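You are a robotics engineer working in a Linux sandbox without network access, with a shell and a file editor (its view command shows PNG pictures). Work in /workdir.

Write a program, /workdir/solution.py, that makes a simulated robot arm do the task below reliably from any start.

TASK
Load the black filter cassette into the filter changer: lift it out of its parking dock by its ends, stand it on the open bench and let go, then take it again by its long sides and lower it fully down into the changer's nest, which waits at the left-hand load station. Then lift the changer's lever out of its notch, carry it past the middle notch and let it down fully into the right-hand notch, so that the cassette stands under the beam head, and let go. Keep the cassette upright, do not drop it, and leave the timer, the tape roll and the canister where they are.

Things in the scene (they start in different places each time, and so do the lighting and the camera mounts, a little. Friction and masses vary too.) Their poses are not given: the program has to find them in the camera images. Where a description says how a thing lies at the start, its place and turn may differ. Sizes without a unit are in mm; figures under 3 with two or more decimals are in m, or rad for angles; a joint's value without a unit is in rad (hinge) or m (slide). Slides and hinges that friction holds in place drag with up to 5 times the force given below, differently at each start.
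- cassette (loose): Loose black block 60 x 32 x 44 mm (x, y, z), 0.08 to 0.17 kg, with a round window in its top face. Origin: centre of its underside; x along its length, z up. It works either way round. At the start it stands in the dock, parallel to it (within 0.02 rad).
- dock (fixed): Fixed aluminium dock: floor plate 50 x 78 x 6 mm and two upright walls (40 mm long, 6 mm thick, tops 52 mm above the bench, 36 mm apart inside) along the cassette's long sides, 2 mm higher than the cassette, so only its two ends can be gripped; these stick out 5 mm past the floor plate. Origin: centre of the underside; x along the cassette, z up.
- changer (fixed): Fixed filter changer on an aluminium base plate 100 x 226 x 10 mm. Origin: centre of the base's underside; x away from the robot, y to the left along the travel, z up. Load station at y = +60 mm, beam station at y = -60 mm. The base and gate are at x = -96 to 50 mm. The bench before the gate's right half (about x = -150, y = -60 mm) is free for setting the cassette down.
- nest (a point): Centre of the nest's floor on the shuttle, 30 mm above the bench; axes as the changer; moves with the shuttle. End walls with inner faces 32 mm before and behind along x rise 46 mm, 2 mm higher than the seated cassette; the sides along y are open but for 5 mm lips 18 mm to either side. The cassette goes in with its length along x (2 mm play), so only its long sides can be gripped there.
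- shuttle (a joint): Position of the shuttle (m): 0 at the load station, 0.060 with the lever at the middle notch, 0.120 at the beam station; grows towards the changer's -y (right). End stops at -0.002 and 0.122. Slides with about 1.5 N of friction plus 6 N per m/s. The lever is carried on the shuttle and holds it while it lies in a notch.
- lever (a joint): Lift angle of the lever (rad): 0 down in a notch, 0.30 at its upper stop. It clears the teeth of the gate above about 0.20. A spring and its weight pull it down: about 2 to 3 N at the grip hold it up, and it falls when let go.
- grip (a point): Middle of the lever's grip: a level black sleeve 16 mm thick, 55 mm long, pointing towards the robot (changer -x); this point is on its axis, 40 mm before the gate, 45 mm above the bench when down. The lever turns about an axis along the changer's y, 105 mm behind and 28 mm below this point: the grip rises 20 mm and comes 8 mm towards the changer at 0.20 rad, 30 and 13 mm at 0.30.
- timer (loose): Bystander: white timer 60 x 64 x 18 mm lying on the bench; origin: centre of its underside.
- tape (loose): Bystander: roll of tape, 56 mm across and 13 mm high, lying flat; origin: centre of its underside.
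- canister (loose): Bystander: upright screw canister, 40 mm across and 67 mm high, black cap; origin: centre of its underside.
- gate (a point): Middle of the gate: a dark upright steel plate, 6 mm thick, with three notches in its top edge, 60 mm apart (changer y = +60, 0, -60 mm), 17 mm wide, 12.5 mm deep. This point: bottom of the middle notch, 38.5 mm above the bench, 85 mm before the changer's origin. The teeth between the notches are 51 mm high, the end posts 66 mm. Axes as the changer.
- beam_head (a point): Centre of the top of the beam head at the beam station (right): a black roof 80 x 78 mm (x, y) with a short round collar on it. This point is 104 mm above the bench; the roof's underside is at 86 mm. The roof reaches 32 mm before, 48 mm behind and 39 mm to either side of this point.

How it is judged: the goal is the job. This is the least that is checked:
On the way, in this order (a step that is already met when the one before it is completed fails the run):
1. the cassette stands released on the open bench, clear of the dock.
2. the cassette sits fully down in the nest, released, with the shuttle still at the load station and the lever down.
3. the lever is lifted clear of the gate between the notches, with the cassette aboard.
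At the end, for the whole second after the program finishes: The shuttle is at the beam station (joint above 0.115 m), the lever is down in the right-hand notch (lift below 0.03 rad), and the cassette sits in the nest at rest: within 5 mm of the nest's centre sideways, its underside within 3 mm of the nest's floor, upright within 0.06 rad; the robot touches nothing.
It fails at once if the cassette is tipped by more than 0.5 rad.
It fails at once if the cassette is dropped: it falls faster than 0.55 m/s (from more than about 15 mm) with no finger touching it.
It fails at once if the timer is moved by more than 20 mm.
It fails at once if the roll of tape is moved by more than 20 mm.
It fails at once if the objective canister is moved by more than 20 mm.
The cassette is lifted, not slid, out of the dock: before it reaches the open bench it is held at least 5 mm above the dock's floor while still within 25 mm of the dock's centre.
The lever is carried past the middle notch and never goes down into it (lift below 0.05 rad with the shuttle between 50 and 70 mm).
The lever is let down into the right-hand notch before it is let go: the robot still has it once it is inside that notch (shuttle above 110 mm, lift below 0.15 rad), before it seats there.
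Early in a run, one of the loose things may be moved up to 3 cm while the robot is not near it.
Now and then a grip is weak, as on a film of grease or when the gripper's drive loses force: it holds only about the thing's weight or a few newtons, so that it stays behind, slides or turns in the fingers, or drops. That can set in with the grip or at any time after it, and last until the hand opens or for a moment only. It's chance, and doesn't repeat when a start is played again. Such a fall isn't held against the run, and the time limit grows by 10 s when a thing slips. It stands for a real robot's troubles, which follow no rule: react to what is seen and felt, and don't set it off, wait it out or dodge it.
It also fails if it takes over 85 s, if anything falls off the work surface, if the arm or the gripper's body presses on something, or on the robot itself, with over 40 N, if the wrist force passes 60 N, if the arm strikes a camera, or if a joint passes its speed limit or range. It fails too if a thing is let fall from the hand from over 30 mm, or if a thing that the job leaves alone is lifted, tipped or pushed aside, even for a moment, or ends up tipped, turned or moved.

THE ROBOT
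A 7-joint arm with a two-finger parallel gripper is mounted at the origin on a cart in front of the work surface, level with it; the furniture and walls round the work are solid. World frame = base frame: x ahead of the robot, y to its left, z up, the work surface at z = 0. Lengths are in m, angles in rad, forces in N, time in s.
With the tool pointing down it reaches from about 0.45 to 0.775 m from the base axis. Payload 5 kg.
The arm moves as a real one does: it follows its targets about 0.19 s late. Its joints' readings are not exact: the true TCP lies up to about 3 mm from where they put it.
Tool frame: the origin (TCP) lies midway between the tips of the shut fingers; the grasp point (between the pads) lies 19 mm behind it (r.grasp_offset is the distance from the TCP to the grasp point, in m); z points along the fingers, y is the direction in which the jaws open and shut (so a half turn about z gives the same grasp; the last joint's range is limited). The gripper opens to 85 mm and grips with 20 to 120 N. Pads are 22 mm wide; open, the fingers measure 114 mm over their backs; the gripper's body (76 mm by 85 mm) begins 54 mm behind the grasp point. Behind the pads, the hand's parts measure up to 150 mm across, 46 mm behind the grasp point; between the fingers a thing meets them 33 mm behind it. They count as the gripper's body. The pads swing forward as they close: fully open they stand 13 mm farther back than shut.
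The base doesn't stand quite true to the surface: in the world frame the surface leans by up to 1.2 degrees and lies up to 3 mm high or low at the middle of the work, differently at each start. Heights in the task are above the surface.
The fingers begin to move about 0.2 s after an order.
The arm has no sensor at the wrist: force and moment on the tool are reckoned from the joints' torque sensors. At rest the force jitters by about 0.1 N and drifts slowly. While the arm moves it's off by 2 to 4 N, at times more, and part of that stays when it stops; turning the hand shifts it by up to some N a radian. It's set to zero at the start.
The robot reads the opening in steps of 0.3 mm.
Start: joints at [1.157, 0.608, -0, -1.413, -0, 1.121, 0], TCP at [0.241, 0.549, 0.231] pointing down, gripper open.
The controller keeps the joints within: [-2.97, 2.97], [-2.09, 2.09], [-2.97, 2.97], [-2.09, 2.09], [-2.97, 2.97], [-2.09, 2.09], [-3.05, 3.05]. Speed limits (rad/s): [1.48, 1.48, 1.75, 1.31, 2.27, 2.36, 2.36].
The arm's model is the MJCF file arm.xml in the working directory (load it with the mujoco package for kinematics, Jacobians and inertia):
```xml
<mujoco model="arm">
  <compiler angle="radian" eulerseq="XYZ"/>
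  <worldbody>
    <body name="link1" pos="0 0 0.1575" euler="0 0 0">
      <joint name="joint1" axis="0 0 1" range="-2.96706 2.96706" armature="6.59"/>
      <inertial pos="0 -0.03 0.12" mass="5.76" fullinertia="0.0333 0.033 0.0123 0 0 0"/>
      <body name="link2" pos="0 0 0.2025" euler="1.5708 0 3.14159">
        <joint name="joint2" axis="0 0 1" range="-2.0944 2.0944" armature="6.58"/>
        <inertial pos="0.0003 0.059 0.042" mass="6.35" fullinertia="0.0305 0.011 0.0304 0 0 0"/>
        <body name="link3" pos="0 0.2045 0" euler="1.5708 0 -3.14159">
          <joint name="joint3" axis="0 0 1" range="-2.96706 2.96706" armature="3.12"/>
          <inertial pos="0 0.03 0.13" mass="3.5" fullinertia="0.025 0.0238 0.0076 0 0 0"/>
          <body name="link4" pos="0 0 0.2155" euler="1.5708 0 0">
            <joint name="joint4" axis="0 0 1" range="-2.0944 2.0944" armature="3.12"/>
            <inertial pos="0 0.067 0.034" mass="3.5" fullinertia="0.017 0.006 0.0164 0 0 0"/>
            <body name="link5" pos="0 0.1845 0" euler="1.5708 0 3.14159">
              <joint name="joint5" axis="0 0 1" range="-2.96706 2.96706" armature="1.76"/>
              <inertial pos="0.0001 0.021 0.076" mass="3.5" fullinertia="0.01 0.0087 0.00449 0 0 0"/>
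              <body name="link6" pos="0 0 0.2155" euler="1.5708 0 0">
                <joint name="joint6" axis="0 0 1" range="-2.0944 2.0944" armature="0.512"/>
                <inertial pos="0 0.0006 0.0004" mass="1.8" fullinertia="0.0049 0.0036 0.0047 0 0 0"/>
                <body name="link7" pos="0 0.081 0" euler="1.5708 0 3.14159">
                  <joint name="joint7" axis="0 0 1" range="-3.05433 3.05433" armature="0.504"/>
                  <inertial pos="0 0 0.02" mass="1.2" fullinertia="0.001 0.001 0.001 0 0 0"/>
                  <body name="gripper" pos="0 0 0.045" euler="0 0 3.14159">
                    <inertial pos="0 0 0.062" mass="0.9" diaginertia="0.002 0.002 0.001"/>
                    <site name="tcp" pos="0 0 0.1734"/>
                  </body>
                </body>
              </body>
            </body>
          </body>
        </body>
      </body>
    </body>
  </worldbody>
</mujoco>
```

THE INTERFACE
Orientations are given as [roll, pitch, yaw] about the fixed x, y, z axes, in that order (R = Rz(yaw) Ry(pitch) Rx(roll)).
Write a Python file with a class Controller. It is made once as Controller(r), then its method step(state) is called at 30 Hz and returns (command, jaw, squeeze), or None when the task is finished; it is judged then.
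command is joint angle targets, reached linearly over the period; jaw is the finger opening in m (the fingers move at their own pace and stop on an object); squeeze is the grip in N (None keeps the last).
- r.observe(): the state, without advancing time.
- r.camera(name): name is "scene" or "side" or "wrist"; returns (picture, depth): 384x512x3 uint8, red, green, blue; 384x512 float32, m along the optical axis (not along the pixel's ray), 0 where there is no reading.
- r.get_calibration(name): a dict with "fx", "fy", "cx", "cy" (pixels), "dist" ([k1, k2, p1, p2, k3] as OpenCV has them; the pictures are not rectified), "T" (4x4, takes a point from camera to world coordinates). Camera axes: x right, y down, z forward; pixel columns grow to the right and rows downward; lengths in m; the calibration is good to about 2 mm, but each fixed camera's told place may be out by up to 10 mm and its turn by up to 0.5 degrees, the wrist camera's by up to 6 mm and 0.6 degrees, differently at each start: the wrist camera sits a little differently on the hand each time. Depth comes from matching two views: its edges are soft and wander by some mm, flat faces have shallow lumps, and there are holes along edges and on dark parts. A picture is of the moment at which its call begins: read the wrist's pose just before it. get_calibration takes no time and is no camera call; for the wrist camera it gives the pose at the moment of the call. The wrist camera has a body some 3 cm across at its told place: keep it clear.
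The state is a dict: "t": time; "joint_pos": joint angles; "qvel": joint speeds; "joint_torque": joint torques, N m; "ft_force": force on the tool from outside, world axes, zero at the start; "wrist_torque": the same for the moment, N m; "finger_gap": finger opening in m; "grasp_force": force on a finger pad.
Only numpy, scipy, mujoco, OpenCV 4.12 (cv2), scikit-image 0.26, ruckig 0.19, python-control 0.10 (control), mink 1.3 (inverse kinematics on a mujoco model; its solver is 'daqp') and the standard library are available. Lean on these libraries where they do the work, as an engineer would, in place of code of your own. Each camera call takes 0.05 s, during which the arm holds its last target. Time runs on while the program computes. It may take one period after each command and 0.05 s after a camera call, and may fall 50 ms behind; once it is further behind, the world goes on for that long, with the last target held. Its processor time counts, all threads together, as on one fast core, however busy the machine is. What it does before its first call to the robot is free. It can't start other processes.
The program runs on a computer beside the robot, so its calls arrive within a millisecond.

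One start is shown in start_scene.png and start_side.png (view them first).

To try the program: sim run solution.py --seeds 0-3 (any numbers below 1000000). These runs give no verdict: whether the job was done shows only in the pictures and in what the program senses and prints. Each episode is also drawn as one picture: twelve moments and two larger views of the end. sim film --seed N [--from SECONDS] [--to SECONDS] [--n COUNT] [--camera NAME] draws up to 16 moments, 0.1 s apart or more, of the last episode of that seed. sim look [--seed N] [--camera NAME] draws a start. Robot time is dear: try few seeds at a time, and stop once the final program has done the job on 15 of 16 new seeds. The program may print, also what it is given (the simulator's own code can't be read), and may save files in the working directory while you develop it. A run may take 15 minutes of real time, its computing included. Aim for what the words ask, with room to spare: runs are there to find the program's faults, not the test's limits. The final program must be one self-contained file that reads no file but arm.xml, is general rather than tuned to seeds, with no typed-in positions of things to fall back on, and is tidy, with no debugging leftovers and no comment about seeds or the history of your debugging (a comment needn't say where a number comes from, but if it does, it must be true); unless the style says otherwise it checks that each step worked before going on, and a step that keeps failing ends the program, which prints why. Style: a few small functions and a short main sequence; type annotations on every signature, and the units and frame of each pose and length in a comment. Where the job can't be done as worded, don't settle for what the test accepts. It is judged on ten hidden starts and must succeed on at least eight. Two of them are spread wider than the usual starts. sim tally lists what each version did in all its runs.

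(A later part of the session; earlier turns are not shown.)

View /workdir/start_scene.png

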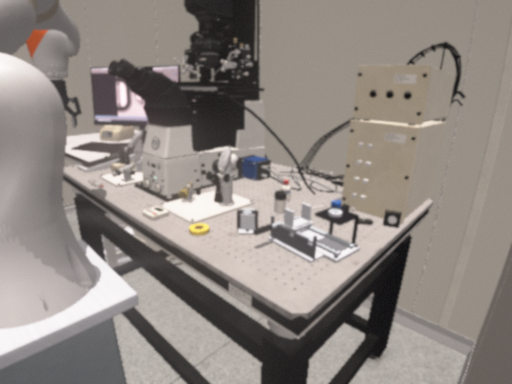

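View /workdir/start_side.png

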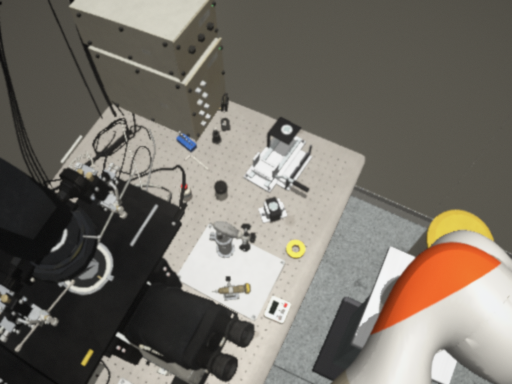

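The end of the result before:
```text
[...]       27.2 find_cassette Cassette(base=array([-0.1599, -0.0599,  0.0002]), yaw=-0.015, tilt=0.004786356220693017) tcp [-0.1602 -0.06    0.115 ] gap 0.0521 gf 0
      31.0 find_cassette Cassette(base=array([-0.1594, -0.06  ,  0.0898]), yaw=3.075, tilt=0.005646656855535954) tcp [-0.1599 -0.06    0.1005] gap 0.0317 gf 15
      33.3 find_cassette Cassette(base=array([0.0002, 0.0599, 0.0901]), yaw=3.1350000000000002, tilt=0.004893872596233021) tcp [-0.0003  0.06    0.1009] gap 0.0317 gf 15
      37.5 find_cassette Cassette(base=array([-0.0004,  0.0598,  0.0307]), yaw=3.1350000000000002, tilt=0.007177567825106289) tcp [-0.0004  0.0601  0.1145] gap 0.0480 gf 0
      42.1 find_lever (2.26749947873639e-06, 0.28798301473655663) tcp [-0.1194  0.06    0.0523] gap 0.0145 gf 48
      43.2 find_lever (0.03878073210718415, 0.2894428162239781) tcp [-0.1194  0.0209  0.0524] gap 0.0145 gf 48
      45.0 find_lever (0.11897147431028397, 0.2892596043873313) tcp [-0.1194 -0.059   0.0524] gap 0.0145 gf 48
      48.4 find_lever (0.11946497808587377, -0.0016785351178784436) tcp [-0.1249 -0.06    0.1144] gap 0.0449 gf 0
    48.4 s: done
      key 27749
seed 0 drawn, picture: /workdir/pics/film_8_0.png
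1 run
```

```bash
cd /workdir; cat > dev/lg.py <<'E'
import pickle,sys,numpy as np
np.set_printoptions(precision=1,suppress=True,linewidth=200,floatmode='fixed')
L=pickle.load(open(f'dev/r_{sys.argv[1]}.pkl','rb'))
a,b,n=float(sys.argv[2]),float(sys.argv[3]),int(sys.argv[4])
for st,pose,tcp,jaw in [l for l in L['log'] if a<=l[0]['t']<=b][::n]:
    print(f"{st['t']:.2f}",pose[:3]*1000,f"{pose[3]:.2f} {pose[4]:.2f}",tcp*1000,'F',st['ft_force'],f"gap {st['finger_gap']*1000:.1f} gf {st['grasp_force']:.0f}")
E
python dev/lg.py 27749 15 25 4; echo; python dev/lg.py 27749 28.5 48 3
```

View /workdir/pics/film_8_0.png

```text
15.01 [-167.6  168.7   83.2] -1.19 0.00 [-164.3  170.1  108.5] F [  1.1 -12.6   2.1] gap 80.0 gf 0
15.14 [-169.3  167.9   69.0] -1.17 0.00 [-166.1  169.4   94.2] F [  0.5 -13.2   0.7] gap 80.0 gf 0
15.28 [-169.6  167.8   66.5] -1.17 0.00 [-168.0  168.5   78.7] F [  1.5 -13.1  -0.5] gap 80.0 gf 0
15.41 [-169.6  167.8   64.1] -1.17 0.00 [-169.2  168.0   70.2] F [  0.5 -13.0  -0.7] gap 80.0 gf 0
15.54 [-169.6  167.8   56.4] -1.17 0.00 [-169.5  167.8   66.3] F [  1.0 -13.8   0.8] gap 80.0 gf 0
15.68 [-169.6  167.8   48.4] -1.17 0.00 [-169.5  167.7   60.7] F [  1.9 -12.4   0.7] gap 80.0 gf 0
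15.81 [-169.6  167.8   40.4] -1.17 0.00 [-169.5  167.8   53.4] F [  0.8 -13.1   0.6] gap 80.0 gf 0
15.94 [-169.6  167.8   32.4] -1.17 0.00 [-169.6  167.8   45.6] F [  1.8 -11.9   0.7] gap 80.0 gf 0
16.07 [-169.6  167.8   24.4] -1.17 0.00 [-169.6  167.8   37.6] F [  1.6 -12.6   0.8] gap 80.0 gf 0
16.21 [-169.6  167.8   18.0] -1.17 0.00 [-169.5  167.8   29.6] F [  0.9 -13.0   1.0] gap 80.0 gf 0
16.34 [-169.6  167.8   17.5] -1.17 0.00 [-169.6  167.8   22.5] F [  0.4 -13.4   1.2] gap 80.0 gf 0
16.48 [-169.6  167.8   17.5] -1.17 0.00 [-169.6  167.7   19.0] F [  2.5 -12.3   0.2] gap 80.0 gf 0
16.61 [-169.6  167.8   17.5] -1.17 0.00 [-169.6  167.8   17.9] F [  2.0 -12.3   0.2] gap 80.0 gf 0
16.74 [-169.6  167.8   17.5] -1.17 0.00 [-169.6  167.8   17.6] F [  1.4 -12.2   0.2] gap 80.0 gf 0
16.88 [-169.6  167.8   17.5] -1.17 0.00 [-169.6  167.8   17.6] F [  1.6 -12.3   0.1] gap 67.3 gf 0
17.01 [-169.6  167.8   17.5] -1.17 0.00 [-169.4  167.7   17.8] F [ -0.8 -12.9  12.0] gap 59.3 gf 47
17.14 [-169.6  167.8   20.1] -1.17 0.00 [-169.5  167.8   17.8] F [ -0.5 -12.7  11.0] gap 59.3 gf 47
17.27 [-169.6  167.8   33.0] -1.17 0.00 [-169.6  167.7   18.8] F [  2.0 -13.6  -2.9] gap 59.3 gf 49
17.41 [-169.6  167.8   49.0] -1.17 0.00 [-169.7  167.7   26.3] F [  1.4 -14.1  -3.6] gap 59.3 gf 49
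17.54 [-169.6  167.8   65.0] -1.17 0.00 [-169.6  167.8   39.5] F [  1.1 -12.5  -3.6] gap 59.3 gf 49
17.68 [-169.6  167.8   81.0] -1.17 0.00 [-169.5  167.8   54.7] F [  1.0 -12.6  -2.9] gap 59.3 gf 49
17.81 [-169.6  167.8   95.8] -1.17 0.00 [-169.5  167.8   70.5] F [  1.3 -12.5  -3.0] gap 59.3 gf 49
17.94 [-169.6  167.8  100.9] -1.17 0.00 [-169.4  167.8   85.8] F [  1.8 -13.0  -1.6] gap 59.3 gf 49
18.07 [-169.6  167.8  101.0] -1.17 0.00 [-169.4  167.8   95.9] F [  1.5 -12.0  -1.9] gap 59.3 gf 49
18.21 [-169.6  167.8  101.0] -1.17 0.00 [-169.5  167.8   99.6] F [  0.4 -12.9  -3.4] gap 59.3 gf 49
18.34 [-169.6  167.7  101.0] -1.17 0.00 [-169.6  167.8  100.6] F [  1.2 -14.2  -3.5] gap 59.3 gf 49
18.61 [-166.8  162.9  101.0] -1.17 0.00 [-169.5  167.7  101.0] F [  1.1 -13.9  -3.0] gap 59.3 gf 49
18.74 [-156.5  144.7  101.0] -1.20 0.00 [-168.2  165.4  101.0] F [ -0.3 -11.1  -2.5] gap 59.3 gf 49
18.88 [-139.2  114.1  101.0] -1.25 0.00 [-161.8  154.5  101.0] F [  0.8 -10.7  -2.1] gap 59.3 gf 49
19.01 [-120.5   81.2  101.0] -1.31 0.00 [-148.7  132.1  101.0] F [ -0.5 -10.5  -1.6] gap 59.3 gf 49
19.14 [-106.5   56.6  101.0] -1.35 0.00 [-131.6  102.5  101.0] F [ -0.3 -12.4  -1.7] gap 59.3 gf 48
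19.27 [-100.5   45.9  101.0] -1.37 0.00 [-115.8   74.4  101.0] F [  0.8 -13.2  -2.0] gap 59.3 gf 48
19.41 [-100.0   45.0  101.0] -1.37 0.00 [-105.7   55.8  101.0] F [  1.0 -13.1  -1.5] gap 59.3 gf 48
19.54 [-102.8   40.1  101.0] -1.38 0.00 [-101.7   48.0  101.0] F [  1.1 -11.9  -1.1] gap 59.3 gf 48
19.68 [-113.2   21.9  101.0] -1.41 0.00 [-101.8   43.4  101.0] F [  0.3 -11.1  -0.8] gap 59.3 gf 48
19.81 [-130.4   -8.3  101.0] -1.47 0.00 [-107.8   31.8  100.9] F [  1.3 -11.6  -2.0] gap 59.3 gf 48
19.94 [-147.5  -38.1  101.0] -1.53 0.00 [-120.3    8.9  100.9] F [  0.5 -11.5  -1.4] gap 59.3 gf 48
20.07 [-157.5  -55.7  101.0] -1.56 0.00 [-136.2  -19.5  101.0] F [ -0.1 -12.3  -2.0] gap 59.3 gf 48
20.21 [-160.0  -60.0  101.0] -1.57 0.00 [-149.5  -42.5  100.9] F [ -2.2 -14.2  -1.9] gap 59.3 gf 48
20.34 [-160.0  -60.0  101.0] -1.57 0.00 [-156.7  -54.6  101.0] F [ -1.6 -14.4  -1.5] gap 59.3 gf 48
20.48 [-160.0  -60.0  101.0] -1.57 0.00 [-159.1  -58.5  101.0] F [  0.8 -12.8  -2.0] gap 59.3 gf 48
20.61 [-160.0  -60.0  101.0] -1.57 0.00 [-159.8  -59.6  101.0] F [  0.3 -12.4  -1.8] gap 59.3 gf 48
20.87 [-159.8  -60.0  100.7] -1.57 0.00 [-160.0  -59.9  101.0] F [  0.2 -12.3  -1.6] gap 59.3 gf 48
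21.00 [-159.8  -60.0   94.8] -1.57 0.00 [-159.9  -60.0  100.8] F [ -0.2 -12.2  -1.1] gap 59.3 gf 48
21.13 [-159.8  -60.0   86.8] -1.57 0.00 [-159.8  -60.0   97.8] F [ -1.1 -13.5  -0.4] gap 59.3 gf 48
21.27 [-159.8  -60.0   78.8] -1.57 0.00 [-159.8  -60.0   91.4] F [ -1.1 -13.5  -0.2] gap 59.3 gf 48
21.40 [-159.8  -60.0   70.8] -1.57 0.00 [-159.8  -60.0   83.9] F [ -0.6 -13.2  -0.2] gap 59.3 gf 48
21.53 [-159.8  -60.0   62.8] -1.57 0.00 [-159.8  -60.0   76.0] F [ -1.7 -13.5  -1.0] gap 59.3 gf 48
21.67 [-159.8  -60.0   54.8] -1.57 0.00 [-159.9  -60.0   68.1] F [ -1.1 -13.1  -1.5] gap 59.3 gf 48
21.80 [-159.8  -60.0   46.8] -1.57 0.00 [-159.8  -60.0   60.1] F [ -1.0 -13.1   0.0] gap 59.3 gf 48
21.93 [-159.8  -60.0   38.8] -1.57 0.00 [-159.8  -60.0   52.1] F [ -1.8 -13.3   0.5] gap 59.3 gf 48
22.07 [-159.8  -60.0   30.8] -1.57 0.00 [-159.8  -59.9   44.0] F [ -1.0 -13.7   0.4] gap 59.3 gf 48
22.20 [-159.8  -60.0   22.9] -1.57 0.00 [-159.9  -60.0   36.0] F [ -1.8 -12.9  -1.2] gap 59.3 gf 48
22.33 [-159.8  -60.0   19.3] -1.57 0.00 [-159.9  -60.0   28.1] F [ -0.8 -13.5  -0.8] gap 59.3 gf 48
22.47 [-159.8  -60.0   19.3] -1.57 0.00 [-159.9  -59.9   22.3] F [ -1.5 -13.2  -1.0] gap 59.3 gf 49
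22.60 [-159.8  -60.0   19.3] -1.57 0.00 [-159.9  -60.0   20.1] F [ -1.5 -13.8  -0.7] gap 59.3 gf 49
22.73 [-159.8  -60.0   18.2] -1.57 0.00 [-159.9  -59.9   19.4] F [ -1.2 -13.9  -1.2] gap 59.3 gf 48
22.87 [-159.8  -60.0   16.6] -1.57 0.00 [-159.9  -59.9   18.8] F [ -1.2 -12.8  -0.5] gap 59.3 gf 48
23.00 [-159.8  -60.0   15.0] -1.57 0.00 [-159.8  -59.9   17.5] F [ -1.3 -14.5   0.5] gap 59.3 gf 48
23.13 [-159.8  -60.0   13.4] -1.57 0.00 [-159.9  -60.0   16.0] F [ -1.1 -14.2  -0.3] gap 59.3 gf 49
23.27 [-159.8  -60.0   11.8] -1.57 0.00 [-159.8  -60.0   14.4] F [ -2.3 -13.1  -0.7] gap 59.3 gf 49
23.40 [-159.8  -60.0   10.2] -1.57 0.00 [-159.8  -59.9   12.8] F [ -1.6 -13.4  -0.5] gap 59.3 gf 48
23.53 [-159.8  -59.9   11.4] -1.57 0.00 [-159.8  -59.9   11.4] F [-8.5 -8.4 38.2] gap 59.3 gf 53
23.67 [-159.8  -59.9   11.4] -1.57 0.00 [-159.9  -60.0   11.4] F [-11.4  -7.4  42.2] gap 59.3 gf 54
23.80 [-159.8  -59.9   11.4] -1.57 0.00 [-159.7  -60.0   11.4] F [ -1.1 -14.4   0.9] gap 62.8 gf 0
23.93 [-159.8  -59.9   11.4] -1.57 0.00 [-159.8  -59.9   11.3] F [ -1.5 -13.7   0.4] gap 75.9 gf 0
24.07 [-159.8  -59.9   12.5] -1.57 0.00 [-159.9  -59.9   11.4] F [ -1.5 -13.8   0.1] gap 75.9 gf 0
24.20 [-159.8  -59.9   23.6] -1.57 0.00 [-159.9  -59.9   12.0] F [ -1.1 -14.2  -0.7] gap 75.9 gf 0
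24.33 [-159.8  -59.9   48.7] -1.57 0.00 [-160.0  -59.9   17.9] F [ -1.0 -14.4  -2.4] gap 75.9 gf 0
24.47 [-159.8  -59.9   80.3] -1.57 0.00 [-159.8  -60.0   34.8] F [ -2.1 -12.9  -3.0] gap 75.9 gf 0
24.60 [-159.8  -59.9  104.3] -1.57 0.00 [-159.5  -60.1   61.2] F [ -1.9 -13.1  -1.8] gap 75.9 gf 0
24.73 [-159.8  -59.9  114.3] -1.57 0.00 [-159.3  -60.2   87.7] F [ -2.3 -13.6  -0.7] gap 75.9 gf 0
24.87 [-159.8  -59.9  115.0] -1.57 0.00 [-159.4  -60.1  105.2] F [ -2.1 -13.2  -0.7] gap 75.9 gf 0
25.00 [-159.8  -59.9  115.0] -1.57 0.00 [-159.7  -60.0  112.2] F [ -0.6 -14.0  -1.4] gap 75.9 gf 0

28.50 [-159.9  -59.9   32.0] -0.01 0.00 [-159.8  -60.0   45.1] F [ 5.5 -6.6  1.4] gap 52.1 gf 0
28.60 [-159.9  -59.9   26.0] -0.01 0.00 [-159.8  -59.9   39.2] F [ 5.7 -5.5  0.5] gap 52.1 gf 0
28.70 [-159.9  -59.9   20.0] -0.01 0.00 [-159.8  -60.0   33.3] F [ 5.4 -5.7  0.9] gap 52.1 gf 0
28.80 [-159.9  -59.9   14.1] -0.01 0.00 [-159.9  -59.9   27.3] F [ 5.1 -5.7  0.6] gap 52.1 gf 0
28.90 [-159.9  -59.9   11.3] -0.01 0.00 [-159.8  -59.9   21.3] F [ 5.3 -7.2  1.6] gap 52.1 gf 0
29.00 [-159.9  -59.9   11.2] -0.01 0.00 [-159.9  -60.0   16.1] F [ 5.5 -6.8  0.6] gap 52.1 gf 0
29.10 [-159.9  -59.9   11.2] -0.01 0.00 [-160.0  -60.0   13.1] F [ 5.4 -7.5  0.6] gap 52.1 gf 0
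29.20 [-159.9  -59.9   11.2] -0.01 0.00 [-159.9  -59.9   11.9] F [ 5.2 -6.9  0.7] gap 52.1 gf 0
29.30 [-159.9  -59.9   11.2] -0.01 0.00 [-159.9  -60.0   11.5] F [ 5.4 -6.9  0.2] gap 52.1 gf 0
29.40 [-159.9  -59.9   11.2] -0.01 0.00 [-159.9  -60.0   11.3] F [ 5.3 -6.8  0.5] gap 52.1 gf 0
29.50 [-159.9  -59.9   11.2] -0.01 0.00 [-159.9  -60.0   11.2] F [ 5.3 -6.8  0.4] gap 43.8 gf 0
29.60 [-159.9  -59.9   11.2] -0.01 0.00 [-159.8  -60.0   11.3] F [ 5.6 -8.0  8.2] gap 31.4 gf 45
29.70 [-159.9  -59.9   11.2] -0.01 0.00 [-159.8  -60.0   11.3] F [ 5.1 -7.0  5.6] gap 31.4 gf 45
29.80 [-159.9  -59.9   13.7] -0.01 0.00 [-159.8  -60.0   11.3] F [ 5.3 -7.0  3.5] gap 31.4 gf 46
29.90 [-159.9  -59.9   22.8] -0.01 0.00 [-159.9  -60.0   11.8] F [ 4.8 -6.2 -2.5] gap 31.7 gf 17
30.00 [-159.9  -59.9   34.7] -0.01 0.00 [-160.1  -59.9   15.2] F [ 5.5 -6.2 -3.4] gap 31.7 gf 15
30.10 [-159.9  -59.9   46.7] -0.01 0.00 [-160.0  -59.9   22.9] F [ 4.8 -6.3 -3.2] gap 31.7 gf 15
30.20 [-159.9  -59.9   58.7] -0.01 0.00 [-159.9  -59.9   33.1] F [ 4.8 -5.7 -3.6] gap 31.7 gf 15
30.30 [-159.9  -59.9   70.7] -0.01 0.00 [-159.8  -59.9   44.5] F [ 6.2 -6.7 -3.0] gap 31.7 gf 15
30.40 [-159.9  -59.9   82.7] -0.01 0.00 [-159.8  -60.0   56.2] F [ 5.6 -6.8 -2.4] gap 31.7 gf 15
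30.50 [-159.9  -59.9   94.0] -0.01 0.00 [-159.8  -60.0   68.1] F [ 5.3 -6.1 -3.0] gap 31.7 gf 15
30.60 [-159.9  -59.9  100.2] -0.01 0.00 [-159.7  -60.0   80.0] F [ 6.2 -5.8 -1.9] gap 31.7 gf 15
30.70 [-159.9  -59.9  101.0] -0.01 0.00 [-159.7  -60.0   90.2] F [ 6.4 -6.2 -1.2] gap 31.7 gf 15
30.80 [-159.9  -59.9  101.0] -0.01 0.00 [-159.7  -60.0   96.6] F [ 5.7 -6.6 -1.6] gap 31.7 gf 15
30.90 [-159.9  -59.9  101.0] -0.01 0.00 [-159.8  -60.0   99.3] F [ 5.1 -6.8 -1.5] gap 31.7 gf 15
31.00 [-159.9  -59.9  101.0] -0.01 0.00 [-159.9  -60.0  100.4] F [ 5.3 -7.0 -2.3] gap 31.7 gf 15
31.23 [-159.3  -58.9  101.0] -0.01 0.00 [-159.9  -59.9  100.9] F [ 5.7 -6.7 -2.6] gap 31.7 gf 15
31.33 [-155.3  -51.9  101.0] -0.01 0.00 [-159.8  -59.7  100.9] F [ 5.3 -7.4 -2.3] gap 31.7 gf 15
31.43 [-146.7  -36.9  101.0] -0.01 0.00 [-158.5  -57.5  100.9] F [ 4.1 -8.0 -1.7] gap 31.7 gf 15
31.53 [-134.1  -14.8  101.0] -0.01 0.00 [-154.4  -50.4  101.0] F [ 2.8 -7.9 -0.9] gap 31.7 gf 15
31.63 [-120.4    9.2  101.0] -0.01 0.00 [-146.4  -36.7  101.0] F [ 3.4 -8.0 -0.6] gap 31.7 gf 15
31.73 [-109.2   28.9  101.0] -0.01 0.00 [-135.0  -17.4  101.0] F [ 4.8 -8.4 -1.1] gap 31.7 gf 15
31.83 [-102.5   40.7  101.0] -0.01 0.00 [-122.8    3.7  101.0] F [ 6.8 -6.0 -1.2] gap 31.7 gf 15
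31.93 [-100.1   44.8  101.0] -0.01 0.00 [-112.5   22.1  101.0] F [ 5.5 -6.2 -1.8] gap 31.7 gf 15
32.03 [-100.0   45.0  101.0] -0.01 0.00 [-105.6   34.6  101.0] F [ 5.5 -6.0 -1.4] gap 31.7 gf 15
32.13 [-97.5  45.4 101.0] -0.01 0.00 [-102.2   41.0  101.0] F [ 5.3 -6.8 -1.2] gap 31.7 gf 15
32.23 [-87.8  46.8 101.0] -0.01 0.00 [-100.3   43.6  100.9] F [ 3.4 -6.4 -1.8] gap 31.7 gf 15
32.33 [-70.2  49.5 101.0] -0.01 0.00 [-96.1  45.0 101.0] F [ 2.4 -6.2 -1.3] gap 31.7 gf 15
32.43 [-47.2  52.9 101.0] -0.00 0.00 [-86.6  46.7 101.0] F [ 2.2 -7.0 -2.4] gap 31.7 gf 15
32.53 [-25.0  56.3 101.0] -0.00 0.00 [-70.5  49.1 101.0] F [ 3.7 -6.4 -1.8] gap 31.7 gf 15
32.63 [ -9.2  58.6 101.0] -0.00 0.00 [-50.2  52.1 101.1] F [ 3.9 -6.7 -1.4] gap 31.7 gf 15
32.73 [ -1.4  59.8 101.0] -0.00 0.00 [-30.4  55.1 101.0] F [ 5.7 -5.3 -1.0] gap 31.7 gf 15
32.83 [ -0.0  60.0 101.0] -0.00 0.00 [-15.2  57.5 101.0] F [ 4.3 -5.6 -1.1] gap 31.7 gf 15
32.93 [ -0.0  60.0 101.0] -0.00 0.00 [ -6.4  59.0 100.9] F [ 4.4 -6.7 -1.1] gap 31.7 gf 15
33.03 [ -0.0  60.0 101.0] -0.00 0.00 [ -2.4  59.6 100.9] F [ 4.4 -5.6 -1.3] gap 31.7 gf 15
33.13 [ -0.0  60.0 101.0] -0.00 0.00 [ -1.0  59.9 100.9] F [ 4.4 -5.4 -1.4] gap 31.7 gf 15
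33.23 [ -0.0  60.0 101.0] -0.00 0.00 [ -0.3  60.0 101.0] F [ 4.4 -6.1 -1.0] gap 31.7 gf 15
33.48 [ -0.4  60.1 101.0] -0.00 0.00 [ -0.1  60.0 100.9] F [ 4.7 -5.8 -1.2] gap 31.7 gf 15
33.58 [ -0.5  60.1 100.7] -0.00 0.00 [ -0.1  60.1 100.9] F [ 4.7 -5.8 -1.5] gap 31.7 gf 15
33.67 [-0.5 60.1 96.8] -0.00 0.00 [ -0.4  60.1 100.9] F [ 5.0 -5.9 -1.4] gap 31.7 gf 15
33.77 [-0.5 60.1 90.8] -0.00 0.00 [-0.4 60.1 99.8] F [ 4.7 -5.7 -0.3] gap 31.7 gf 15
33.88 [-0.5 60.1 84.8] -0.00 0.00 [-0.4 60.1 96.4] F [ 5.2 -6.7  1.0] gap 31.7 gf 15
33.98 [-0.5 60.1 78.8] -0.00 0.00 [-0.4 60.0 91.5] F [ 5.1 -6.8 -1.2] gap 31.7 gf 15
34.08 [-0.5 60.1 72.8] -0.00 0.00 [-0.4 60.1 85.8] F [ 4.5 -5.5  0.1] gap 31.7 gf 15
34.17 [-0.5 60.1 66.8] -0.00 0.00 [-0.4 60.1 80.0] F [ 5.4 -6.0  0.0] gap 31.7 gf 15
34.27 [-0.5 60.1 60.8] -0.00 0.00 [-0.5 60.1 74.0] F [ 5.6 -5.7  0.1] gap 31.7 gf 15
34.38 [-0.5 60.1 54.8] -0.00 0.00 [-0.4 60.1 68.1] F [ 6.1 -6.8 -0.2] gap 31.7 gf 15
34.48 [-0.5 60.1 49.8] -0.00 0.00 [-0.5 60.1 62.0] F [ 4.8 -6.1  0.4] gap 31.7 gf 15
34.58 [-0.5 60.1 48.8] -0.00 0.00 [-0.5 60.1 56.2] F [ 5.6 -6.3 -0.2] gap 31.7 gf 15
34.67 [-0.5 60.1 48.8] -0.00 0.00 [-0.6 60.1 52.0] F [ 4.7 -5.2  0.8] gap 31.7 gf 15
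34.77 [-0.5 60.1 48.8] -0.00 0.00 [-0.5 60.1 50.0] F [ 5.4 -6.4 -0.4] gap 31.7 gf 15
34.88 [-0.5 60.1 48.5] -0.00 0.00 [-0.5 60.1 49.2] F [ 5.6 -6.5 -0.2] gap 31.7 gf 15
34.98 [-0.5 60.1 47.3] -0.00 0.00 [-0.5 60.1 48.9] F [ 5.8 -6.4 -0.3] gap 31.7 gf 15
35.08 [-0.5 60.1 46.1] -0.00 0.00 [-0.5 60.1 48.3] F [ 5.7 -6.4 -0.7] gap 31.7 gf 15
35.17 [-0.5 60.1 44.9] -0.00 0.00 [-0.5 60.1 47.4] F [ 5.2 -6.4 -0.9] gap 31.7 gf 15
35.27 [-0.5 60.1 43.7] -0.00 0.00 [-0.5 60.1 46.3] F [ 4.8 -6.8 -0.6] gap 31.7 gf 15
35.38 [-0.5 60.1 42.5] -0.00 0.00 [-0.5 60.1 45.1] F [ 5.4 -6.9 -0.6] gap 31.7 gf 15
35.48 [-0.5 60.1 41.3] -0.00 0.00 [-0.5 60.1 43.9] F [ 5.0 -7.0 -0.7] gap 31.7 gf 15
35.58 [-0.5 60.1 40.1] -0.00 0.00 [-0.5 60.1 42.7] F [ 4.8 -7.2 -0.2] gap 31.7 gf 15
35.67 [-0.5 60.1 38.9] -0.00 0.00 [-0.5 60.2 41.5] F [ 5.1 -6.8  1.6] gap 31.7 gf 15
35.77 [-0.5 60.1 37.9] -0.00 0.00 [-0.4 60.1 40.4] F [ 4.9 -6.8  2.7] gap 31.7 gf 15
35.88 [-0.5 60.1 37.8] -0.00 0.00 [-0.4 60.1 39.3] F [ 4.0 -6.9  2.7] gap 31.7 gf 15
35.98 [-0.5 60.1 37.8] -0.00 0.00 [-0.4 60.1 38.4] F [ 4.9 -6.6  3.4] gap 31.7 gf 15
36.08 [-0.5 60.1 37.8] -0.00 0.00 [-0.4 60.1 38.1] F [ 5.2 -6.5  3.8] gap 31.7 gf 15
36.17 [-0.5 60.1 37.8] -0.00 0.00 [-0.4 60.1 38.0] F [ 5.6 -6.3  4.0] gap 31.7 gf 15
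36.27 [-0.5 60.1 37.8] -0.00 0.00 [-0.5 60.1 37.9] F [ 5.7 -6.2  2.1] gap 45.2 gf 0
36.38 [-0.5 60.1 37.8] -0.00 0.00 [-0.5 60.1 37.8] F [ 5.5 -6.3  2.0] gap 48.0 gf 0
36.48 [-0.5 60.1 38.9] -0.00 0.00 [-0.5 60.1 37.8] F [ 5.6 -6.2  1.9] gap 48.0 gf 0
36.58 [-0.5 60.1 45.9] -0.00 0.00 [-0.5 60.1 38.0] F [ 5.2 -6.2  1.7] gap 48.0 gf 0
36.67 [-0.5 60.1 60.8] -0.00 0.00 [-0.6 60.1 40.2] F [ 4.9 -6.2 -1.6] gap 48.0 gf 0
36.77 [-0.5 60.1 80.6] -0.00 0.00 [-0.6 60.1 47.4] F [ 5.5 -6.2 -2.3] gap 48.0 gf 0
36.88 [-0.5 60.1 99.1] -0.00 0.00 [-0.5 60.1 60.6] F [ 5.8 -6.5 -2.6] gap 48.0 gf 0
36.98 [ -0.5  60.1 110.8] -0.00 0.00 [-0.3 60.1 77.6] F [ 5.0 -6.6 -1.4] gap 48.0 gf 0
37.08 [ -0.5  60.1 114.8] -0.00 0.00 [-0.2 60.0 93.8] F [ 5.0 -6.0  0.1] gap 48.0 gf 0
37.17 [ -0.5  60.1 115.0] -0.00 0.00 [ -0.1  60.0 105.4] F [ 5.6 -7.3 -0.6] gap 48.0 gf 0
37.27 [ -0.5  60.1 115.0] -0.00 0.00 [ -0.2  60.1 111.2] F [ 5.1 -7.3 -0.7] gap 48.0 gf 0
37.38 [ -0.5  60.1 115.0] -0.00 0.00 [ -0.4  60.1 113.6] F [ 6.1 -7.1 -1.1] gap 48.0 gf 0
37.48 [ -0.5  60.1 115.0] -0.00 0.00 [ -0.4  60.1 114.5] F [ 6.2 -6.9 -1.0] gap 48.0 gf 0
37.70 [ -3.0  60.1 115.0] -0.00 0.00 [ -0.5  60.1 115.0] F [ 5.7 -7.2 -1.3] gap 48.0 gf 0
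37.80 [-12.7  60.1 115.0] -0.00 0.00 [ -1.0  60.1 115.0] F [ 6.2 -6.6 -0.9] gap 48.0 gf 0
37.90 [-30.3  60.1 115.0] -0.00 0.00 [ -4.7  60.1 114.9] F [ 6.8 -7.2 -0.1] gap 44.9 gf 0
38.00 [-54.1  60.1 115.0] -0.00 0.00 [-13.9  60.1 114.9] F [ 7.1 -6.6  0.3] gap 44.9 gf 0
38.10 [-79.1  60.0 115.0] -0.00 0.00 [-29.8  60.0 115.0] F [ 8.5 -7.1  0.2] gap 44.9 gf 0
38.20 [-101.5   60.0  115.0] -0.00 0.00 [-50.7  59.9 115.1] F [ 7.5 -6.8  0.3] gap 44.9 gf 0
38.30 [-116.7   60.0  115.0] -0.00 0.00 [-73.5  59.8 115.1] F [ 6.6 -6.1 -0.7] gap 44.9 gf 0
38.40 [-123.9   60.0  115.0] -0.00 0.00 [-94.4  59.8 115.1] F [ 5.6 -7.1 -0.7] gap 44.9 gf 0
38.50 [-125.0   60.0  115.0] -0.00 0.00 [-109.8   59.9  115.1] F [ 4.8 -5.5 -0.7] gap 44.9 gf 0
38.60 [-125.0   60.0  114.7] -0.00 0.00 [-118.7   59.9  115.0] F [ 4.6 -6.7 -1.3] gap 44.9 gf 0
38.70 [-125.0   60.0  110.1] -0.00 0.00 [-122.6   60.0  115.0] F [ 6.7 -6.0 -0.3] gap 44.9 gf 0
38.80 [-125.0   60.0   99.5] -0.00 0.00 [-124.0   60.0  113.7] F [ 6.5 -6.7  0.3] gap 44.9 gf 0
38.90 [-125.0   60.0   87.5] -0.00 0.00 [-124.6   60.0  108.8] F [ 6.4 -5.7  1.4] gap 44.9 gf 0
39.00 [-125.0   60.0   75.5] -0.00 0.00 [-124.8   60.0  100.0] F [ 4.5 -6.1  2.2] gap 44.9 gf 0
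39.10 [-125.0   60.0   63.5] -0.00 0.00 [-124.8   60.0   89.3] F [ 4.7 -3.9  1.6] gap 44.9 gf 0
39.20 [-125.0   60.0   51.5] -0.00 0.00 [-124.8   60.0   77.8] F [ 5.0 -6.3  0.0] gap 44.9 gf 0
39.30 [-125.0   60.0   39.5] -0.00 0.00 [-124.8   60.0   66.0] F [ 4.8 -6.7  0.6] gap 44.9 gf 0
39.40 [-125.0   60.0   29.7] -0.00 0.00 [-124.8   59.9   54.1] F [ 6.3 -7.2  1.4] gap 44.9 gf 0
39.50 [-125.0   60.0   26.4] -0.00 0.00 [-124.9   60.0   42.6] F [ 4.8 -5.8  0.2] gap 44.9 gf 0
39.60 [-125.0   60.0   26.3] 0.00 0.00 [-125.0   60.1   33.8] F [ 4.8 -6.1  0.8] gap 44.9 gf 0
39.70 [-125.0   60.0   26.3] 0.00 0.00 [-125.1   60.0   29.2] F [ 5.6 -6.2  0.7] gap 44.9 gf 0
39.80 [-125.0   60.0   26.3] 0.00 0.00 [-125.0   60.0   27.4] F [ 5.6 -6.0  1.2] gap 44.9 gf 0
39.90 [-125.0   60.0   26.3] 0.00 0.00 [-125.0   60.0   26.7] F [ 5.4 -5.5  1.2] gap 44.9 gf 0
40.00 [-125.0   60.0   26.3] 0.00 0.00 [-125.0   60.0   26.4] F [ 5.7 -5.6  0.9] gap 44.9 gf 0
40.10 [-125.0   60.0   26.3] 0.00 0.00 [-125.0   60.0   26.4] F [ 5.4 -5.7  0.4] gap 41.4 gf 0
40.20 [-125.0   60.0   26.3] 0.00 0.00 [-125.0   60.0   26.3] F [ 5.5 -5.5  0.6] gap 26.6 gf 0
40.30 [-125.0   60.0   26.3] 0.00 0.00 [-125.0   60.1   26.3] F [ 4.3 -5.3  2.9] gap 14.5 gf 49
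40.40 [-125.0   60.0   26.3] 0.00 0.00 [-125.0   60.1   26.3] F [ 4.7 -4.4  2.8] gap 14.5 gf 49
40.50 [-124.9   60.0   27.0] 0.00 0.01 [-125.0   60.1   26.3] F [ 4.4 -4.3  2.7] gap 14.5 gf 49
40.60 [-124.5   60.0   29.5] 0.00 0.03 [-125.1   60.1   26.4] F [ 5.0 -3.6  0.9] gap 14.5 gf 49
40.70 [-123.9   60.0   33.4] 0.00 0.07 [-125.0   60.0   27.3] F [ 4.2 -4.9 -1.2] gap 14.5 gf 48
40.80 [-123.3   60.0   37.1] 0.00 0.10 [-124.8   60.1   29.5] F [ 2.2 -4.3 -2.2] gap 14.5 gf 48
40.90 [-123.0   60.0   39.2] 0.00 0.12 [-124.3   60.1   32.6] F [ 0.1 -5.8 -1.1] gap 14.5 gf 48
41.00 [-123.0   60.0   39.6] 0.00 0.13 [-123.8   60.0   35.7] F [ 0.6 -6.1 -1.5] gap 14.5 gf 48
41.10 [-122.9   60.0   39.7] 0.00 0.13 [-123.5   60.0   37.8] F [ 2.0 -5.9 -2.6] gap 14.5 gf 48
41.20 [-122.6   60.0   40.8] 0.00 0.14 [-123.3   60.0   38.8] F [ 3.5 -5.8 -4.1] gap 14.5 gf 48
41.30 [-121.7   60.0   43.8] 0.00 0.17 [-123.1   60.0   39.6] F [ 4.1 -6.3 -4.2] gap 14.5 gf 48
41.40 [-120.6   60.0   47.8] 0.00 0.21 [-122.8   60.0   41.1] F [ 2.6 -5.9 -3.6] gap 14.5 gf 48
41.50 [-119.7   60.0   51.0] 0.00 0.24 [-122.1   60.0   43.6] F [-0.1 -4.8 -3.7] gap 14.5 gf 48
41.60 [-119.3   60.0   52.4] 0.00 0.25 [-121.2   60.0   46.8] F [ 0.3 -5.5 -2.2] gap 14.5 gf 48
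41.70 [-119.3   60.0   52.5] 0.00 0.26 [-120.3   59.9   49.6] F [-0.1 -5.3 -1.9] gap 14.5 gf 48
41.80 [-119.3   60.0   52.5] 0.00 0.26 [-119.8   60.0   51.2] F [ 1.2 -6.8 -3.1] gap 14.5 gf 48
41.90 [-119.3   60.0   52.5] 0.00 0.26 [-119.6   60.0   51.9] F [ 2.4 -6.5 -4.1] gap 14.5 gf 48
42.00 [-119.3   60.0   52.5] 0.00 0.26 [-119.5   60.0   52.2] F [ 2.9 -7.0 -4.2] gap 14.5 gf 48
42.15 [-119.3   59.7   52.5] 0.00 0.26 [-119.4   60.0   52.4] F [ 3.1 -6.9 -5.1] gap 14.5 gf 48
42.25 [-119.3   55.8   52.5] 0.00 0.26 [-119.4   59.9   52.4] F [ 3.4 -6.4 -5.3] gap 14.5 gf 48
42.35 [-119.3   49.8   52.5] 0.00 0.26 [-119.4   59.1   52.4] F [ 3.8 -0.7 -4.2] gap 14.5 gf 48
42.45 [-119.3   43.8   52.5] 0.00 0.26 [-119.4   55.8   52.4] F [ 4.2  0.2 -3.3] gap 14.5 gf 48
42.55 [-119.3   37.8   52.5] 0.00 0.26 [-119.4   50.9   52.4] F [ 4.1  0.3 -2.3] gap 14.5 gf 48
42.65 [-119.3   31.8   52.5] 0.00 0.26 [-119.4   45.3   52.4] F [ 4.9  0.4 -3.6] gap 14.5 gf 48
42.75 [-119.3   25.8   52.5] 0.00 0.26 [-119.4   39.4   52.4] F [ 4.6 -0.1 -2.6] gap 14.5 gf 48
42.85 [-119.3   20.9   52.5] 0.00 0.26 [-119.4   33.5   52.4] F [ 4.5  0.1 -2.5] gap 14.5 gf 48
42.95 [-119.3   20.0   52.5] -0.00 0.26 [-119.4   27.6   52.4] F [ 4.0 -0.5 -3.5] gap 14.5 gf 48
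43.05 [-119.3   20.0   52.5] -0.00 0.26 [-119.4   23.5   52.4] F [ 4.7 -1.0 -3.2] gap 14.5 gf 48
43.15 [-119.3   20.0   52.5] -0.00 0.26 [-119.4   21.6   52.4] F [ 5.3 -1.1 -3.4] gap 14.5 gf 48
43.30 [-119.3   19.7   52.5] -0.00 0.26 [-119.4   20.6   52.4] F [ 5.1  0.2 -3.3] gap 14.5 gf 48
43.40 [-119.3   15.8   52.5] -0.00 0.26 [-119.4   20.4   52.4] F [ 5.1  0.5 -3.5] gap 14.5 gf 48
43.50 [-119.3    9.8   52.5] -0.00 0.26 [-119.4   19.3   52.4] F [ 4.9  1.5 -3.6] gap 14.5 gf 48
43.60 [-119.3    3.8   52.5] -0.00 0.26 [-119.3   15.8   52.4] F [ 4.4  0.3 -3.6] gap 14.5 gf 48
43.70 [-119.3   -2.2   52.5] -0.00 0.26 [-119.4   10.9   52.4] F [ 4.5  0.6 -3.7] gap 14.5 gf 48
43.80 [-119.3   -8.2   52.5] -0.00 0.26 [-119.3    5.3   52.4] F [ 5.4 -0.2 -4.3] gap 14.5 gf 48
43.90 [-119.3  -14.2   52.5] -0.00 0.26 [-119.4   -0.6   52.4] F [ 4.9 -0.7 -3.6] gap 14.5 gf 48
44.00 [-119.3  -20.2   52.5] -0.00 0.26 [-119.4   -6.5   52.4] F [ 4.4 -1.0 -3.3] gap 14.5 gf 48
44.10 [-119.3  -26.2   52.5] -0.00 0.26 [-119.4  -12.5   52.4] F [ 4.8 -0.6 -3.9] gap 14.5 gf 48
44.20 [-119.3  -32.2   52.5] -0.00 0.26 [-119.4  -18.5   52.4] F [ 4.9  0.3 -3.4] gap 14.5 gf 48
44.30 [-119.3  -38.2   52.5] -0.00 0.26 [-119.4  -24.5   52.4] F [ 4.4  0.7 -4.4] gap 14.5 gf 48
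44.40 [-119.3  -44.2   52.5] -0.00 0.26 [-119.4  -30.5   52.3] F [ 4.6 -0.2 -3.4] gap 14.5 gf 48
44.50 [-119.3  -50.2   52.5] -0.00 0.26 [-119.3  -36.5   52.4] F [ 5.1  0.0 -3.8] gap 14.5 gf 48
44.60 [-119.3  -56.2   52.5] -0.00 0.26 [-119.4  -42.5   52.4] F [ 4.9 -0.5 -2.6] gap 14.5 gf 48
44.70 [-119.3  -59.8   52.5] -0.00 0.26 [-119.3  -48.5   52.4] F [ 4.4  0.7 -3.6] gap 14.5 gf 48
44.80 [-119.3  -60.0   52.5] 0.00 0.26 [-119.3  -54.0   52.4] F [ 4.9 -1.1 -3.4] gap 14.5 gf 48
44.90 [-119.3  -60.0   52.5] 0.00 0.26 [-119.4  -57.4   52.4] F [ 5.9 -0.7 -3.7] gap 14.5 gf 48
45.00 [-119.3  -60.0   52.5] 0.00 0.26 [-119.3  -58.8   52.4] F [ 5.8 -0.9 -4.4] gap 14.5 gf 48
45.15 [-119.7  -60.0   51.5] 0.00 0.25 [-119.3  -59.4   52.4] F [ 5.7 -1.4 -4.8] gap 14.5 gf 48
45.25 [-120.3  -60.0   49.1] 0.00 0.23 [-119.4  -59.6   52.2] F [ 5.8 -1.3 -4.6] gap 14.5 gf 48
45.35 [-121.0  -60.0   46.6] 0.00 0.20 [-119.9  -59.6   51.1] F [ 2.5 -0.7 -1.3] gap 14.5 gf 48
45.45 [-121.6  -60.0   44.1] 0.00 0.16 [-120.5  -59.6   49.1] F [ 1.9 -0.9 -0.0] gap 14.5 gf 48
45.55 [-122.2  -60.0   41.6] 0.00 0.14 [-121.1  -59.6   46.7] F [ 2.1 -1.2  0.4] gap 14.5 gf 48
45.65 [-122.9  -60.0   39.7] 0.00 0.13 [-121.7  -59.6   44.3] F [ 3.4 -1.2 -1.5] gap 14.5 gf 48
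45.75 [-123.0  -60.0   39.5] 0.00 0.13 [-122.4  -59.6   42.0] F [ 5.0 -1.0 -2.4] gap 14.5 gf 48
45.85 [-123.3  -60.0   37.8] 0.00 0.12 [-122.8  -59.6   40.5] F [ 6.2 -0.9 -2.0] gap 14.5 gf 48
45.95 [-123.7  -60.0   35.4] 0.00 0.10 [-123.1  -59.6   39.4] F [ 5.6 -1.3 -1.7] gap 14.5 gf 48
46.05 [-124.0  -60.0   33.0] 0.00 0.06 [-123.5  -59.6   37.7] F [ 3.3 -1.8  0.6] gap 14.5 gf 48
46.15 [-124.3  -60.0   30.5] 0.00 0.03 [-123.9  -59.6   35.5] F [ 2.5 -2.0  0.8] gap 14.5 gf 48
46.25 [-124.7  -60.0   28.1] 0.00 0.01 [-124.2  -59.5   33.1] F [ 3.5 -1.3 -0.8] gap 14.5 gf 48
46.35 [-124.9  -60.0   27.3] 0.00 0.01 [-124.4  -59.5   30.8] F [ 4.9 -2.2 -1.8] gap 14.5 gf 48
46.45 [-124.9  -60.0   27.3] 0.00 0.01 [-124.7  -59.5   28.8] F [ 5.9 -1.8 -2.7] gap 14.5 gf 48
46.55 [-124.9  -60.0   27.3] 0.00 0.01 [-124.9  -59.6   27.9] F [ 6.8 -2.8 -1.2] gap 14.5 gf 48
46.65 [-124.9  -60.0   27.3] 0.00 0.01 [-124.8  -59.6   27.5] F [ 7.7 -2.5 -0.7] gap 14.5 gf 48
46.75 [-124.9  -60.0   27.3] 0.00 0.01 [-124.9  -59.6   27.4] F [ 7.9 -2.7 -1.1] gap 14.5 gf 48
46.85 [-124.9  -60.0   27.3] 0.00 0.01 [-124.9  -59.6   27.3] F [ 8.1 -2.6 -0.8] gap 14.5 gf 48
46.95 [-124.9  -60.0   27.3] 0.00 0.01 [-124.9  -59.6   27.3] F [ 7.9 -2.6 -0.9] gap 14.5 gf 48
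47.05 [-124.9  -60.0   27.3] 0.00 0.01 [-124.9  -59.9   27.3] F [ 5.7 -6.3  0.6] gap 23.1 gf 0
47.15 [-124.9  -60.0   27.3] 0.00 0.01 [-124.9  -60.0   27.3] F [ 6.0 -5.8  0.7] gap 37.9 gf 0
47.25 [-124.9  -60.0   27.3] 0.00 0.01 [-124.9  -60.0   27.4] F [ 5.9 -5.7  0.7] gap 44.9 gf 0
47.35 [-124.9  -60.0   27.7] 0.00 0.01 [-124.9  -60.0   27.4] F [ 5.9 -5.9  0.6] gap 44.9 gf 0
47.45 [-124.9  -60.0   32.2] 0.00 0.01 [-124.9  -60.0   27.4] F [ 6.1 -5.8  0.4] gap 44.9 gf 0
47.55 [-124.9  -60.0   44.5] 0.00 0.01 [-124.9  -60.0   28.6] F [ 5.7 -5.9 -1.7] gap 44.9 gf 0
47.65 [-124.9  -60.0   64.0] 0.00 0.01 [-125.0  -59.9   33.9] F [ 4.7 -6.9 -1.9] gap 44.9 gf 0
47.75 [-124.9  -60.0   85.6] 0.00 0.00 [-124.9  -60.0   45.3] F [ 5.0 -5.9 -3.8] gap 44.9 gf 0
47.85 [-124.9  -60.0  103.0] 0.00 0.00 [-124.8  -60.0   62.3] F [ 5.2 -6.2 -1.9] gap 44.9 gf 0
47.95 [-124.9  -60.0  112.5] 0.00 0.00 [-124.6  -60.2   81.1] F [ 5.2 -5.3 -0.8] gap 44.9 gf 0
```

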